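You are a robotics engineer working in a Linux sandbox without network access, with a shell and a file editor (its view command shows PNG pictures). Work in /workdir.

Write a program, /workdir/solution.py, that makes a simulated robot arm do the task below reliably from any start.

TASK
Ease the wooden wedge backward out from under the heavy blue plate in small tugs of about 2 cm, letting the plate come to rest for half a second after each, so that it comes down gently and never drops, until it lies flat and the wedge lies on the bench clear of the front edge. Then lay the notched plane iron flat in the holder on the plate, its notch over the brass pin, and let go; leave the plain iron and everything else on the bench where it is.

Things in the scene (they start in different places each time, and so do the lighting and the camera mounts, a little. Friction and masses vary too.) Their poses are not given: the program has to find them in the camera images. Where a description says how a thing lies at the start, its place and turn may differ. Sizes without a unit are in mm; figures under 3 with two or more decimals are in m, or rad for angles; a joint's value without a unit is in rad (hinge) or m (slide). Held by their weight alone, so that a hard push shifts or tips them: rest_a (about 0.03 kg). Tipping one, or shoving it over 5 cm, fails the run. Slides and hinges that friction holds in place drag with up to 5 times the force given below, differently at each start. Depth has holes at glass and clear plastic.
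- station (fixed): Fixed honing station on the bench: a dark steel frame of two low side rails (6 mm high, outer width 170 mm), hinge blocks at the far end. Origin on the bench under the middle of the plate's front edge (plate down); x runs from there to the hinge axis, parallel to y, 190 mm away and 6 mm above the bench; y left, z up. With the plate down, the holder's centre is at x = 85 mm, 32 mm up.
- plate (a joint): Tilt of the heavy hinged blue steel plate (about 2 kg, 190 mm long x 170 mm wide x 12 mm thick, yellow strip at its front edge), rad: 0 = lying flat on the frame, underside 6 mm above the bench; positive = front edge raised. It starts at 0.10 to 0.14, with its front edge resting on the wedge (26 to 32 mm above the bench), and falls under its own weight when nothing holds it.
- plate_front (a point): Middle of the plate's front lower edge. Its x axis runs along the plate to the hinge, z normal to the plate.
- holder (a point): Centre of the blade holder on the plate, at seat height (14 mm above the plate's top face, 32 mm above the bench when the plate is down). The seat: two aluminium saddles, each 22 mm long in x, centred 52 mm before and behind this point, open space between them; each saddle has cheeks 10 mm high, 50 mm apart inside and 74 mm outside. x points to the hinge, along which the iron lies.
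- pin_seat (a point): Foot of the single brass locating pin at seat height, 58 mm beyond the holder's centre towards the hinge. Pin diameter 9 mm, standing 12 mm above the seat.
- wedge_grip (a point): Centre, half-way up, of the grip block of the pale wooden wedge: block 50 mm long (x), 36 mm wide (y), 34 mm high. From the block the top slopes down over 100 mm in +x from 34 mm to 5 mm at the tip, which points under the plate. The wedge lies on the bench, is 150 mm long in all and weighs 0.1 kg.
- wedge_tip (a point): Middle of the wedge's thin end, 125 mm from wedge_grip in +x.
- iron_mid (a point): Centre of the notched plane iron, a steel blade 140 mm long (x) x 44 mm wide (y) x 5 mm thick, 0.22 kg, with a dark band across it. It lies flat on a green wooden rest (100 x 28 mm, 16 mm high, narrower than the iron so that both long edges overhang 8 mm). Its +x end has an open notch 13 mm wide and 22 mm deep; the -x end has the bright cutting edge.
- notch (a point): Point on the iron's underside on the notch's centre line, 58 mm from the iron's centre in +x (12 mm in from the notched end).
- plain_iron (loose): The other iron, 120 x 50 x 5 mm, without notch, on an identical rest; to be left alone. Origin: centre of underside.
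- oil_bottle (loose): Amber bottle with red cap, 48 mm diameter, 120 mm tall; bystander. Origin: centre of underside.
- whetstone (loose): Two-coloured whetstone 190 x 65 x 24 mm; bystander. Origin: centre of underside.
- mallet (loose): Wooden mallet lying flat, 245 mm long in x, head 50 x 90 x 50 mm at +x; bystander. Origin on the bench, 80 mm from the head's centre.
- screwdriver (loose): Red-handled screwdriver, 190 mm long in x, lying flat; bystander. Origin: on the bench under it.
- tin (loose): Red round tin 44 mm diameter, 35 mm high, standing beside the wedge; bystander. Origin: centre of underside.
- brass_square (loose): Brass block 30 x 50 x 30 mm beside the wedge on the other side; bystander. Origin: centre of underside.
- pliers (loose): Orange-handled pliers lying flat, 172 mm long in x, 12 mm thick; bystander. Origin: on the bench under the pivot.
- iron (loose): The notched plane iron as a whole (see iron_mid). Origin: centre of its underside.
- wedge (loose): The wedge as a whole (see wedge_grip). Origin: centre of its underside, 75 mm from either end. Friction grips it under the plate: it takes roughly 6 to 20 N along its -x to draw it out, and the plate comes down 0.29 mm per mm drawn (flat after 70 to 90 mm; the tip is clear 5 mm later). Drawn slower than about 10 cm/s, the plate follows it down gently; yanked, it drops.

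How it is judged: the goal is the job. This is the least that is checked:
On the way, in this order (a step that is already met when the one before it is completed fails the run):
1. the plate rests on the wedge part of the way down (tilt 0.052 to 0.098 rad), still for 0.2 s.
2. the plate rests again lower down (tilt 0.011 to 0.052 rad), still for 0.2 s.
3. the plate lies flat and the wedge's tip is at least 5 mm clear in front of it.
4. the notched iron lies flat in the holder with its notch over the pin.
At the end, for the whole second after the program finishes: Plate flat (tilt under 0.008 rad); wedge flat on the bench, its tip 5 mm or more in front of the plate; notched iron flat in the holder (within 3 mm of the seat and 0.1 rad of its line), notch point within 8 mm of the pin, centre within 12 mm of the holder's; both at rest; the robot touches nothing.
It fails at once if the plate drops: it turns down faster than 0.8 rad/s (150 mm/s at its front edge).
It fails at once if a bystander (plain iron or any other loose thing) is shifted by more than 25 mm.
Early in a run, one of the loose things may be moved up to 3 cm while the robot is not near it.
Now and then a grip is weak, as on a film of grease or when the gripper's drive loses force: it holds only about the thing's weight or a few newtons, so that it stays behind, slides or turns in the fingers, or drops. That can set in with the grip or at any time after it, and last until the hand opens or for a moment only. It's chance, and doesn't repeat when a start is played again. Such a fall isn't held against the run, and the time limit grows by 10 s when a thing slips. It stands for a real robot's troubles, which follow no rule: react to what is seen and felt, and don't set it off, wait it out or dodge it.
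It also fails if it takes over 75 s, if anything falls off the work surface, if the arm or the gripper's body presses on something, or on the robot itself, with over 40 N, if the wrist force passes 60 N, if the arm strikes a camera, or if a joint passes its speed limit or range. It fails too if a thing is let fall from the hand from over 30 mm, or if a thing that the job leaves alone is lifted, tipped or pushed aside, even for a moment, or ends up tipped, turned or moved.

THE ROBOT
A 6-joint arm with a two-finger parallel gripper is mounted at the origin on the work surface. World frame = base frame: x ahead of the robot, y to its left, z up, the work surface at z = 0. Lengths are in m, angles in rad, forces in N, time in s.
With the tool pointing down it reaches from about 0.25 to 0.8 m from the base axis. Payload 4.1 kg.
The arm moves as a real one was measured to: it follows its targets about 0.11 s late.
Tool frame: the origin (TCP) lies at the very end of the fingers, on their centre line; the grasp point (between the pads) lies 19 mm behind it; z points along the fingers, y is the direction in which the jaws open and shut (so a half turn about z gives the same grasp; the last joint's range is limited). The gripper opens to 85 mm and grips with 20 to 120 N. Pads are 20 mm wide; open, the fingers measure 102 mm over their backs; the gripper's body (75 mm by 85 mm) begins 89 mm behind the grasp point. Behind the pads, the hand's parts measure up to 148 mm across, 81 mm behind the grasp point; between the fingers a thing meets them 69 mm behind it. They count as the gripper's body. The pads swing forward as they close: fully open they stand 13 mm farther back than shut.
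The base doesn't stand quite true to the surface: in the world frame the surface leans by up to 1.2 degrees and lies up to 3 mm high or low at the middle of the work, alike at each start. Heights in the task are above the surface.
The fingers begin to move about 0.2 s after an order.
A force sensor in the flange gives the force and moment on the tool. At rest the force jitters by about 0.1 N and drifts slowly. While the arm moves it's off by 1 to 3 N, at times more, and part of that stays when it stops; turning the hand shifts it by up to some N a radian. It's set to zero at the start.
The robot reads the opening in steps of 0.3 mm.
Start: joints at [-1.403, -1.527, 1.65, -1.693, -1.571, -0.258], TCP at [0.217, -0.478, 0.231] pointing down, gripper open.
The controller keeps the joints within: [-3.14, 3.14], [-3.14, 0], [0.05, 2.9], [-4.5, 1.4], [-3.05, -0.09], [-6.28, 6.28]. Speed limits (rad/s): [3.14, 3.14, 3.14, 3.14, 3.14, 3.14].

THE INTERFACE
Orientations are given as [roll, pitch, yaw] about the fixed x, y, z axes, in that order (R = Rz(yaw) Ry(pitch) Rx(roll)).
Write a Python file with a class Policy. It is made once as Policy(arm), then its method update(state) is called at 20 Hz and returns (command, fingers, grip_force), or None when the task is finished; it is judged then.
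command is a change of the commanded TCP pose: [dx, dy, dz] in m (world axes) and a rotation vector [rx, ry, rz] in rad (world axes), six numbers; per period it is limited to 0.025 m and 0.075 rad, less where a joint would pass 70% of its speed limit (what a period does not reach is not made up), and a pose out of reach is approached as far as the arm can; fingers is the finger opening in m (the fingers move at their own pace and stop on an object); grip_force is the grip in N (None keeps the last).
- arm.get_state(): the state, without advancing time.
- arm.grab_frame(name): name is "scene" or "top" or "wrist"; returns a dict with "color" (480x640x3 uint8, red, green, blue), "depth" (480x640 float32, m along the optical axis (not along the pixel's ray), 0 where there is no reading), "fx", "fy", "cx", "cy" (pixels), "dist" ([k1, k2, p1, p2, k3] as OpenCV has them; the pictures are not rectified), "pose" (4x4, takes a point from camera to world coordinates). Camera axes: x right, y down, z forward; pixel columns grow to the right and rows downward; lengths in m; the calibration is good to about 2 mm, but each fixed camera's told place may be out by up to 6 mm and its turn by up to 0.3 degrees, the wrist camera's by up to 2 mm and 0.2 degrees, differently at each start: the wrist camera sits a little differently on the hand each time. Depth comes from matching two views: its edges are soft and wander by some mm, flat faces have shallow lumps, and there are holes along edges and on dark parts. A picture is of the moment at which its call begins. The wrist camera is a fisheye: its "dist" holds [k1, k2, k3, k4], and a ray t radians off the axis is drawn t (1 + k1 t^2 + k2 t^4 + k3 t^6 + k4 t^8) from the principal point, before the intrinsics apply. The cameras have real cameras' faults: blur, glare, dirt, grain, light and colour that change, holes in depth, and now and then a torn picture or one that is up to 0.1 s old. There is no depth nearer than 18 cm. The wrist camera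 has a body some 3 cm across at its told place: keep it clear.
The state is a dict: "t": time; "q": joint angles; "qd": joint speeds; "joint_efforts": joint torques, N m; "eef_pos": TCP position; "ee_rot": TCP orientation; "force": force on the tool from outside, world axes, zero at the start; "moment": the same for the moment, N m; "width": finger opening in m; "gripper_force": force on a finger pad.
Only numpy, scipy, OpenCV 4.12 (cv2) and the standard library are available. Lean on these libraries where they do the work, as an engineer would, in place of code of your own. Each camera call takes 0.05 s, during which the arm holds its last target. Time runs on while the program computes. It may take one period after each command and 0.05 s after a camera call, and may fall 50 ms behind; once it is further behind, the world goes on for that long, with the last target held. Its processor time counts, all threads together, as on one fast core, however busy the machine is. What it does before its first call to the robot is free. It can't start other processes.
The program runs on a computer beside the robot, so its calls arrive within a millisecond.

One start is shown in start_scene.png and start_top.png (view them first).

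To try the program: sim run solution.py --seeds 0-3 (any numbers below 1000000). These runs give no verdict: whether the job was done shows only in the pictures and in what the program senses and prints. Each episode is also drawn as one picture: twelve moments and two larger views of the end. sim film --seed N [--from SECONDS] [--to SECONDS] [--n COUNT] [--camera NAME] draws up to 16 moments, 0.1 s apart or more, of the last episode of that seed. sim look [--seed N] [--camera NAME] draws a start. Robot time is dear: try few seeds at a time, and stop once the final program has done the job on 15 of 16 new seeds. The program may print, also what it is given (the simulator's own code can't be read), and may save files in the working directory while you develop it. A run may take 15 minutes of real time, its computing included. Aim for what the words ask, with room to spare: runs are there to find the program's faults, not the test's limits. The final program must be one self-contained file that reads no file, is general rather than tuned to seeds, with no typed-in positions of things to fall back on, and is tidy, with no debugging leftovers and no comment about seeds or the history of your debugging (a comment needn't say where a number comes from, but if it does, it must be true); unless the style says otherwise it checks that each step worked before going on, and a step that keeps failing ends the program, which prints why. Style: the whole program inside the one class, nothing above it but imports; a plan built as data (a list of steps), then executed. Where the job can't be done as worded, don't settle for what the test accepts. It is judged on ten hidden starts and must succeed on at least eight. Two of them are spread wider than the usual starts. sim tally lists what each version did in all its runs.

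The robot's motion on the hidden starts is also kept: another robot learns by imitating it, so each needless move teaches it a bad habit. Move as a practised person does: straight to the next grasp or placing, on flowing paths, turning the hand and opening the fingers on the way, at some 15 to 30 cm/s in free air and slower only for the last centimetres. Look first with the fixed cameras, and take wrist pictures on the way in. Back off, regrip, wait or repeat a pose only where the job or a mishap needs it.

View /workdir/start_scene.png

View /workdir/start_top.png

```bash
cd /workdir; ls -la; sim --help; sim run --help; sim look --help; sim film --help; nproc; python3 -V
```

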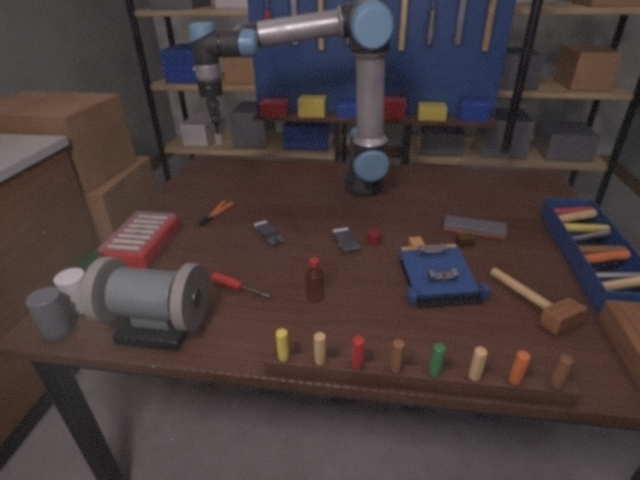

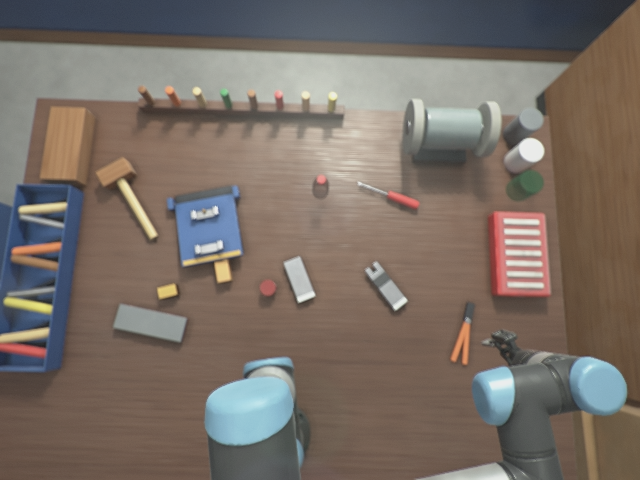

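```text
total 776
drwxr-xr-x  3 agent agent   4096 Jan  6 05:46 .
drwxr-xr-x 23 root  root    4096 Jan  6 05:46 ..
drwxr-xr-x  2 agent agent   4096 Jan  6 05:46 pics
-rw-r--r--  1 agent agent 417210 Jan  1  1970 start_scene.png
-rw-r--r--  1 agent agent 362041 Jan  1  1970 start_top.png
usage: sim [-h] {run,look,film,tally} ...

positional arguments:
  {run,look,film,tally}

options:
  -h, --help            show this help message and exit
usage: sim run [-h] [--seeds SEEDS] [--film] program

positional arguments:
  program

options:
  -h, --help     show this help message and exit
  --seeds SEEDS
  --film
usage: sim look [-h] [--seed SEED] [--camera CAMERA]

options:
  -h, --help       show this help message and exit
  --seed SEED
  --camera CAMERA
usage: sim film [-h] [--seed SEED] [--from START] [--to STOP] [--n N]
                [--camera CAMERA]

options:
  -h, --help       show this help message and exit
  --seed SEED
  --from START
  --to STOP
  --n N
  --camera CAMERA
4
Python 3.13.15
```

```bash
cd /workdir; mkdir -p d; cat > cap.py <<'E'
import numpy as np, pickle, time, os
class Policy:
    def __init__(s, arm):
        s.arm=arm
    def update(s, st):
        fr={n:[s.arm.grab_frame(n) for _ in range(3)] for n in ('top','scene','wrist')}
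        k=len([f for f in os.listdir('d') if f.startswith('cap')])
        pickle.dump((st,fr),open(f'd/cap{k}.pkl','wb'))
        print(k,st)
        for n in fr:
            print(n,{a:b for a,b in fr[n][0].items() if a not in('color','depth')})
        return None
E
time sim run cap.py --seeds 0-5; ls pics d; sim tally
```

```text
seed 0: ran (1.75 s)
  peaks (forces smoothed over 0.04 s; joint_speed as a share of its limit): {'wrist_N': 0.02, 'joint_speed': 0.0}
  printed:
    3 {'t': 0.0, 'q': array([-1.4031  , -1.527096,  1.649604, -1.6932  , -1.5708  , -0.258108]), 'qd': array([ 6.16319329e-04, -1.03032052e-04, -7.68667557e-04, -6.09380784e-04,
           -4.98298561e-05, -6.28728599e-05]), 'joint_efforts': array([-3.92355984e-01, -2.46879715e+01, -2.29642174e+01, -2.55757534e+00,
           -2.62846178e-02,  1.36036850e-02]), 'eef_pos': array([ 0.2168428 , -0.47811004,  0.23115472]), 'ee_rot': array([-3.14156958e+00,  1.01808525e-04, -1.14499200e+00]), 'force': array([0., 0., 0.]), 'moment': array([-7.61587444e-05, -1.07157786e-03,  6.48208594e-04]), 'gripper_force': 0.0, 'width': 0.08532400000000001}
    top {'fx': 410.05333333333334, 'fy': 410.05333333333334, 'cx': 319.5, 'cy': 239.5, 'dist': array([0., 0., 0., 0., 0.]), 'pose': array([[-7.28549204e-03, -9.79149611e-01,  2.03009756e-01,
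             2.95492620e-01],
           [-9.99970276e-01,  7.64613599e-03,  9.92245871e-04,
            -9.43237882e-02],
           [-2.52379736e-03, -2.02996493e-01, -9.79176212e-01,
             1.18170951e+00],
           [ 0.00000000e+00,  0.00000000e+00,  0.00000000e+00,
             1.00000000e+00]])}
    scene {'fx': 429.8, 'fy': 429.6, 'cx': 320.5, 'cy': 239.9, 'dist': array([-0.028 ,  0.0185,  0.    ,  0.    ,  0.    ]), 'pose': array([[-0.13198114,  0.56680967, -0.81320832,  1.51114955],
           [ 0.99121048,  0.08299459, -0.10302274,  0.04970061],
           [ 0.0090976 , -0.81965767, -0.5727814 ,  0.75502612],
           [ 0.        ,  0.        ,  0.        ,  1.        ]])}
    wrist {'fx': 419.3, 'fy': 419.0, 'cx': 319.5, 'cy': 239.5, 'dist': array([-0.012,  0.   ,  0.   ,  0.   ]), 'pose': array([[-9.10293490e-01, -4.00030356e-01, -1.06496367e-01,
             2.68519541e-01],
           [-4.13963197e-01,  8.79954478e-01,  2.33054905e-01,
            -5.37774244e-01],
           [ 4.82918532e-04,  2.56233940e-01, -9.66614678e-01,
             4.20102557e-01],
           [ 0.00000000e+00,  0.00000000e+00,  0.00000000e+00,
             1.00000000e+00]])}
seed 1: ran (1.75 s)
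  peaks (forces smoothed over 0.04 s; joint_speed as a share of its limit): {'wrist_N': 0.02, 'joint_speed': 0.0}
  printed:
    2 {'t': 0.0, 'q': array([-1.4031  , -1.527096,  1.649604, -1.6932  , -1.5708  , -0.258096]), 'qd': array([ 6.38429945e-05,  2.86425233e-04, -6.50833879e-04, -3.10125432e-04,
            1.48753933e-03,  6.34225401e-04]), 'joint_efforts': array([-3.84986187e-01, -2.47325366e+01, -2.29473970e+01, -2.55252829e+00,
            1.12702260e-02,  3.16576713e-02]), 'eef_pos': array([ 0.2168428 , -0.47811004,  0.23115472]), 'ee_rot': array([-3.14156958e+00,  1.01808801e-04, -1.14500400e+00]), 'force': array([0., 0., 0.]), 'moment': array([0.0124202 , 0.00827965, 0.00468007]), 'gripper_force': 0.0, 'width': 0.08532400000000001}
    top {'fx': 410.05333333333334, 'fy': 410.05333333333334, 'cx': 319.5, 'cy': 239.5, 'dist': array([0., 0., 0., 0., 0.]), 'pose': array([[-0.01969461, -0.97727406,  0.21106288,  0.27766261],
           [-0.99976436,  0.0211777 ,  0.00476846, -0.08383712],
           [-0.00912991, -0.21091923, -0.97746086,  1.20253878],
           [ 0.        ,  0.        ,  0.        ,  1.        ]])}
    scene {'fx': 429.8, 'fy': 429.6, 'cx': 320.5, 'cy': 239.9, 'dist': array([-0.028 ,  0.0185,  0.    ,  0.    ,  0.    ]), 'pose': array([[-0.10382941,  0.55267656, -0.8269027 ,  1.51453689],
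           [ 0.99453704,  0.06667751, -0.08031307,  0.02844428],
           [ 0.01074866, -0.83072422, -0.5565804 ,  0.71661187],
           [ 0.        ,  0.        ,  0.        ,  1.        ]])}
    wrist {'fx': 419.3, 'fy': 419.0, 'cx': 319.5, 'cy': 239.5, 'dist': array([-0.012,  0.   ,  0.   ,  0.   ]), 'pose': array([[-9.10293490e-01, -4.00030356e-01, -1.06496367e-01,
             2.68518745e-01],
           [-4.13963197e-01,  8.79954478e-01,  2.33054905e-01,
            -5.37774521e-01],
           [ 4.82918532e-04,  2.56233940e-01, -9.66614678e-01,
             4.20103630e-01],
           [ 0.00000000e+00,  0.00000000e+00,  0.00000000e+00,
             1.00000000e+00]])}
seed 2: ran (1.75 s)
  peaks (forces smoothed over 0.04 s; joint_speed as a share of its limit): {'wrist_N': 0.02, 'joint_speed': 0.0}
  printed:
    1 {'t': 0.0, 'q': array([-1.4031  , -1.527096,  1.649604, -1.6932  , -1.5708  , -0.258096]), 'qd': array([-3.57859216e-05, -2.12384048e-04,  5.39447472e-04,  1.13795697e-05,
            1.10042288e-03, -6.50327382e-04]), 'joint_efforts': array([-3.92233896e-01, -2.47624938e+01, -2.29655455e+01, -2.55825284e+00,
           -2.32008613e-02, -2.44710240e-02]), 'eef_pos': array([ 0.2168428 , -0.47811004,  0.23115472]), 'ee_rot': array([-3.14156958e+00,  1.01808801e-04, -1.14500400e+00]), 'force': array([0., 0., 0.]), 'moment': array([-0.00019066,  0.00180438,  0.00136067]), 'gripper_force': 0.0, 'width': 0.08532400000000001}
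    top {'fx': 410.05333333333334, 'fy': 410.05333333333334, 'cx': 319.5, 'cy': 239.5, 'dist': array([0., 0., 0., 0., 0.]), 'pose': array([[ 0.01395773, -0.97832536,  0.20660267,  0.28900797],
           [-0.99961763, -0.01858523, -0.02047411, -0.06690409],
           [ 0.0238701 , -0.2062379 , -0.97821069,  1.20809381],
           [ 0.        ,  0.        ,  0.        ,  1.        ]])}
    scene {'fx': 429.8, 'fy': 429.6, 'cx': 320.5, 'cy': 239.9, 'dist': array([-0.028 ,  0.0185,  0.    ,  0.    ,  0.    ]), 'pose': array([[-0.1337638 ,  0.56368652, -0.81508573,  1.53067549],
           [ 0.9908623 ,  0.06171873, -0.11992787,  0.05591522],
           [-0.01729567, -0.82367974, -0.56679145,  0.7411211 ],
           [ 0.        ,  0.        ,  0.        ,  1.        ]])}
    wrist {'fx': 419.3, 'fy': 419.0, 'cx': 319.5, 'cy': 239.5, 'dist': array([-0.012,  0.   ,  0.   ,  0.   ]), 'pose': array([[-9.10293490e-01, -4.00030356e-01, -1.06496367e-01,
             2.68515482e-01],
           [-4.13963197e-01,  8.79954478e-01,  2.33054905e-01,
            -5.37774788e-01],
           [ 4.82918532e-04,  2.56233940e-01, -9.66614678e-01,
             4.20105877e-01],
           [ 0.00000000e+00,  0.00000000e+00,  0.00000000e+00,
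             1.00000000e+00]])}
seed 3: ran (1.75 s)
  peaks (forces smoothed over 0.04 s; joint_speed as a share of its limit): {'wrist_N': 0.02, 'joint_speed': 0.0}
  printed:
    0 {'t': 0.0, 'q': array([-1.4031  , -1.527096,  1.649604, -1.6932  , -1.5708  , -0.258096]), 'qd': array([-0.00016736,  0.00054477,  0.00011883,  0.00017041,  0.0004585 ,
           -0.00046271]), 'joint_efforts': array([-4.20678312e-01, -2.48128248e+01, -2.29732019e+01, -2.52012488e+00,
           -7.16364629e-03, -4.86404975e-03]), 'eef_pos': array([ 0.2168428 , -0.47811004,  0.23115472]), 'ee_rot': array([-3.14156958e+00,  1.01808801e-04, -1.14500400e+00]), 'force': array([0., 0., 0.]), 'moment': array([-0.00977773,  0.00153146,  0.00745381]), 'gripper_force': 0.0, 'width': 0.08532400000000001}
    top {'fx': 410.05333333333334, 'fy': 410.05333333333334, 'cx': 319.5, 'cy': 239.5, 'dist': array([0., 0., 0., 0., 0.]), 'pose': array([[ 0.02325781, -0.9839584 ,  0.17687547,  0.30202259],
           [-0.99967761, -0.02108719,  0.01414215, -0.08370634],
           [-0.01018548, -0.17714736, -0.98413163,  1.2091367 ],
           [ 0.        ,  0.        ,  0.        ,  1.        ]])}
    scene {'fx': 429.8, 'fy': 429.6, 'cx': 320.5, 'cy': 239.9, 'dist': array([-0.028 ,  0.0185,  0.    ,  0.    ,  0.    ]), 'pose': array([[-0.12767178,  0.56498988, -0.81516032,  1.52988018],
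           [ 0.99180543,  0.06884959, -0.10761839,  0.04046941],
           [-0.00467985, -0.82222027, -0.56915018,  0.74232051],
           [ 0.        ,  0.        ,  0.        ,  1.        ]])}
    wrist {'fx': 419.3, 'fy': 419.0, 'cx': 319.5, 'cy': 239.5, 'dist': array([-0.012,  0.   ,  0.   ,  0.   ]), 'pose': array([[-9.10293490e-01, -4.00030356e-01, -1.06496367e-01,
             2.68518125e-01],
           [-4.13963197e-01,  8.79954478e-01,  2.33054905e-01,
            -5.37774174e-01],
           [ 4.82918532e-04,  2.56233940e-01, -9.66614678e-01,
             4.20103086e-01],
           [ 0.00000000e+00,  0.00000000e+00,  0.00000000e+00,
             1.00000000e+00]])}
seed 4: ran (1.75 s)
  peaks (forces smoothed over 0.04 s; joint_speed as a share of its limit): {'wrist_N': 0.02, 'joint_speed': 0.0}
  printed:
    4 {'t': 0.0, 'q': array([-1.4031  , -1.527096,  1.649604, -1.6932  , -1.5708  , -0.258096]), 'qd': array([ 0.00012949,  0.00033478, -0.00019585, -0.00063349,  0.00024759,
            0.00012717]), 'joint_efforts': array([-3.98160777e-01, -2.47888626e+01, -2.29733542e+01, -2.54477563e+00,
           -5.35941829e-02, -1.85878113e-02]), 'eef_pos': array([ 0.2168428 , -0.47811004,  0.23115472]), 'ee_rot': array([-3.14156958e+00,  1.01808801e-04, -1.14500400e+00]), 'force': array([0., 0., 0.]), 'moment': array([ 0.00173449, -0.00324408,  0.0151807 ]), 'gripper_force': 0.0, 'width': 0.08532400000000001}
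    top {'fx': 410.05333333333334, 'fy': 410.05333333333334, 'cx': 319.5, 'cy': 239.5, 'dist': array([0., 0., 0., 0., 0.]), 'pose': array([[ 9.44534321e-02, -9.72655359e-01,  2.12179411e-01,
             2.78666550e-01],
           [-9.95528950e-01, -9.24568881e-02,  1.93347619e-02,
            -9.69538402e-02],
           [ 8.11388251e-04, -2.13056981e-01, -9.77039439e-01,
             1.20588982e+00],
           [ 0.00000000e+00,  0.00000000e+00,  0.00000000e+00,
             1.00000000e+00]])}
    scene {'fx': 429.8, 'fy': 429.6, 'cx': 320.5, 'cy': 239.9, 'dist': array([-0.028 ,  0.0185,  0.    ,  0.    ,  0.    ]), 'pose': array([[-0.12095734,  0.54781713, -0.82780777,  1.52745658],
           [ 0.99264186,  0.0620393 , -0.10398686,  0.06555363],
           [-0.00560916, -0.83429462, -0.55129032,  0.74202618],
           [ 0.        ,  0.        ,  0.        ,  1.        ]])}
    wrist {'fx': 419.3, 'fy': 419.0, 'cx': 319.5, 'cy': 239.5, 'dist': array([-0.012,  0.   ,  0.   ,  0.   ]), 'pose': array([[-9.10293490e-01, -4.00030356e-01, -1.06496367e-01,
             2.68519603e-01],
           [-4.13963197e-01,  8.79954478e-01,  2.33054905e-01,
            -5.37774673e-01],
           [ 4.82918532e-04,  2.56233940e-01, -9.66614678e-01,
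             4.20103575e-01],
           [ 0.00000000e+00,  0.00000000e+00,  0.00000000e+00,
             1.00000000e+00]])}
seed 5: ran (1.75 s)
  peaks (forces smoothed over 0.04 s; joint_speed as a share of its limit): {'wrist_N': 0.02, 'joint_speed': 0.0}
  printed:
    5 {'t': 0.0, 'q': array([-1.4031  , -1.527096,  1.649604, -1.6932  , -1.5708  , -0.258108]), 'qd': array([ 4.33901322e-04,  9.88759235e-04, -3.58100240e-04, -9.89944081e-04,
            8.62558493e-04, -7.54343478e-05]), 'joint_efforts': array([-3.94799159e-01, -2.48511502e+01, -2.30073941e+01, -2.52911160e+00,
           -6.27156154e-02,  1.58318051e-02]), 'eef_pos': array([ 0.2168428 , -0.47811004,  0.23115472]), 'ee_rot': array([-3.14156958e+00,  1.01808525e-04, -1.14499200e+00]), 'force': array([0., 0., 0.]), 'moment': array([-0.01460977, -0.00513842, -0.00124642]), 'gripper_force': 0.0, 'width': 0.08532400000000001}
    top {'fx': 410.05333333333334, 'fy': 410.05333333333334, 'cx': 319.5, 'cy': 239.5, 'dist': array([0., 0., 0., 0., 0.]), 'pose': array([[-0.01624705, -0.97986616,  0.19899332,  0.28775259],
           [-0.9997957 ,  0.01352735, -0.01501929, -0.07195779],
           [ 0.01202504, -0.19919669, -0.97988575,  1.19380416],
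           [ 0.        ,  0.        ,  0.        ,  1.        ]])}
    scene {'fx': 429.8, 'fy': 429.6, 'cx': 320.5, 'cy': 239.9, 'dist': array([-0.028 ,  0.0185,  0.    ,  0.    ,  0.    ]), 'pose': array([[-0.1398272 ,  0.5556901 , -0.81954675,  1.51769935],
           [ 0.989971  ,  0.09529344, -0.10429088,  0.03755359],
           [ 0.02014402, -0.82591021, -0.56344169,  0.74094951],
           [ 0.        ,  0.        ,  0.        ,  1.        ]])}
    wrist {'fx': 419.3, 'fy': 419.0, 'cx': 319.5, 'cy': 239.5, 'dist': array([-0.012,  0.   ,  0.   ,  0.   ]), 'pose': array([[-9.10293490e-01, -4.00030356e-01, -1.06496367e-01,
             2.68515874e-01],
           [-4.13963197e-01,  8.79954478e-01,  2.33054905e-01,
            -5.37774549e-01],
           [ 4.82918532e-04,  2.56233940e-01, -9.66614678e-01,
             4.20105105e-01],
           [ 0.00000000e+00,  0.00000000e+00,  0.00000000e+00,
             1.00000000e+00]])}
6 run
d:
cap0.pkl
cap1.pkl
cap2.pkl
cap3.pkl
cap4.pkl
cap5.pkl

pics:
version 1, cap.py: 6 runs, on seeds 0-5; peak wrist force 0 N, highest fall 0 mm, largest shift of a thing to be left alone 0 mm
The program as it stands hasn't run.

real	0m16.583s
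user	0m0.019s
sys	0m0.008s
```

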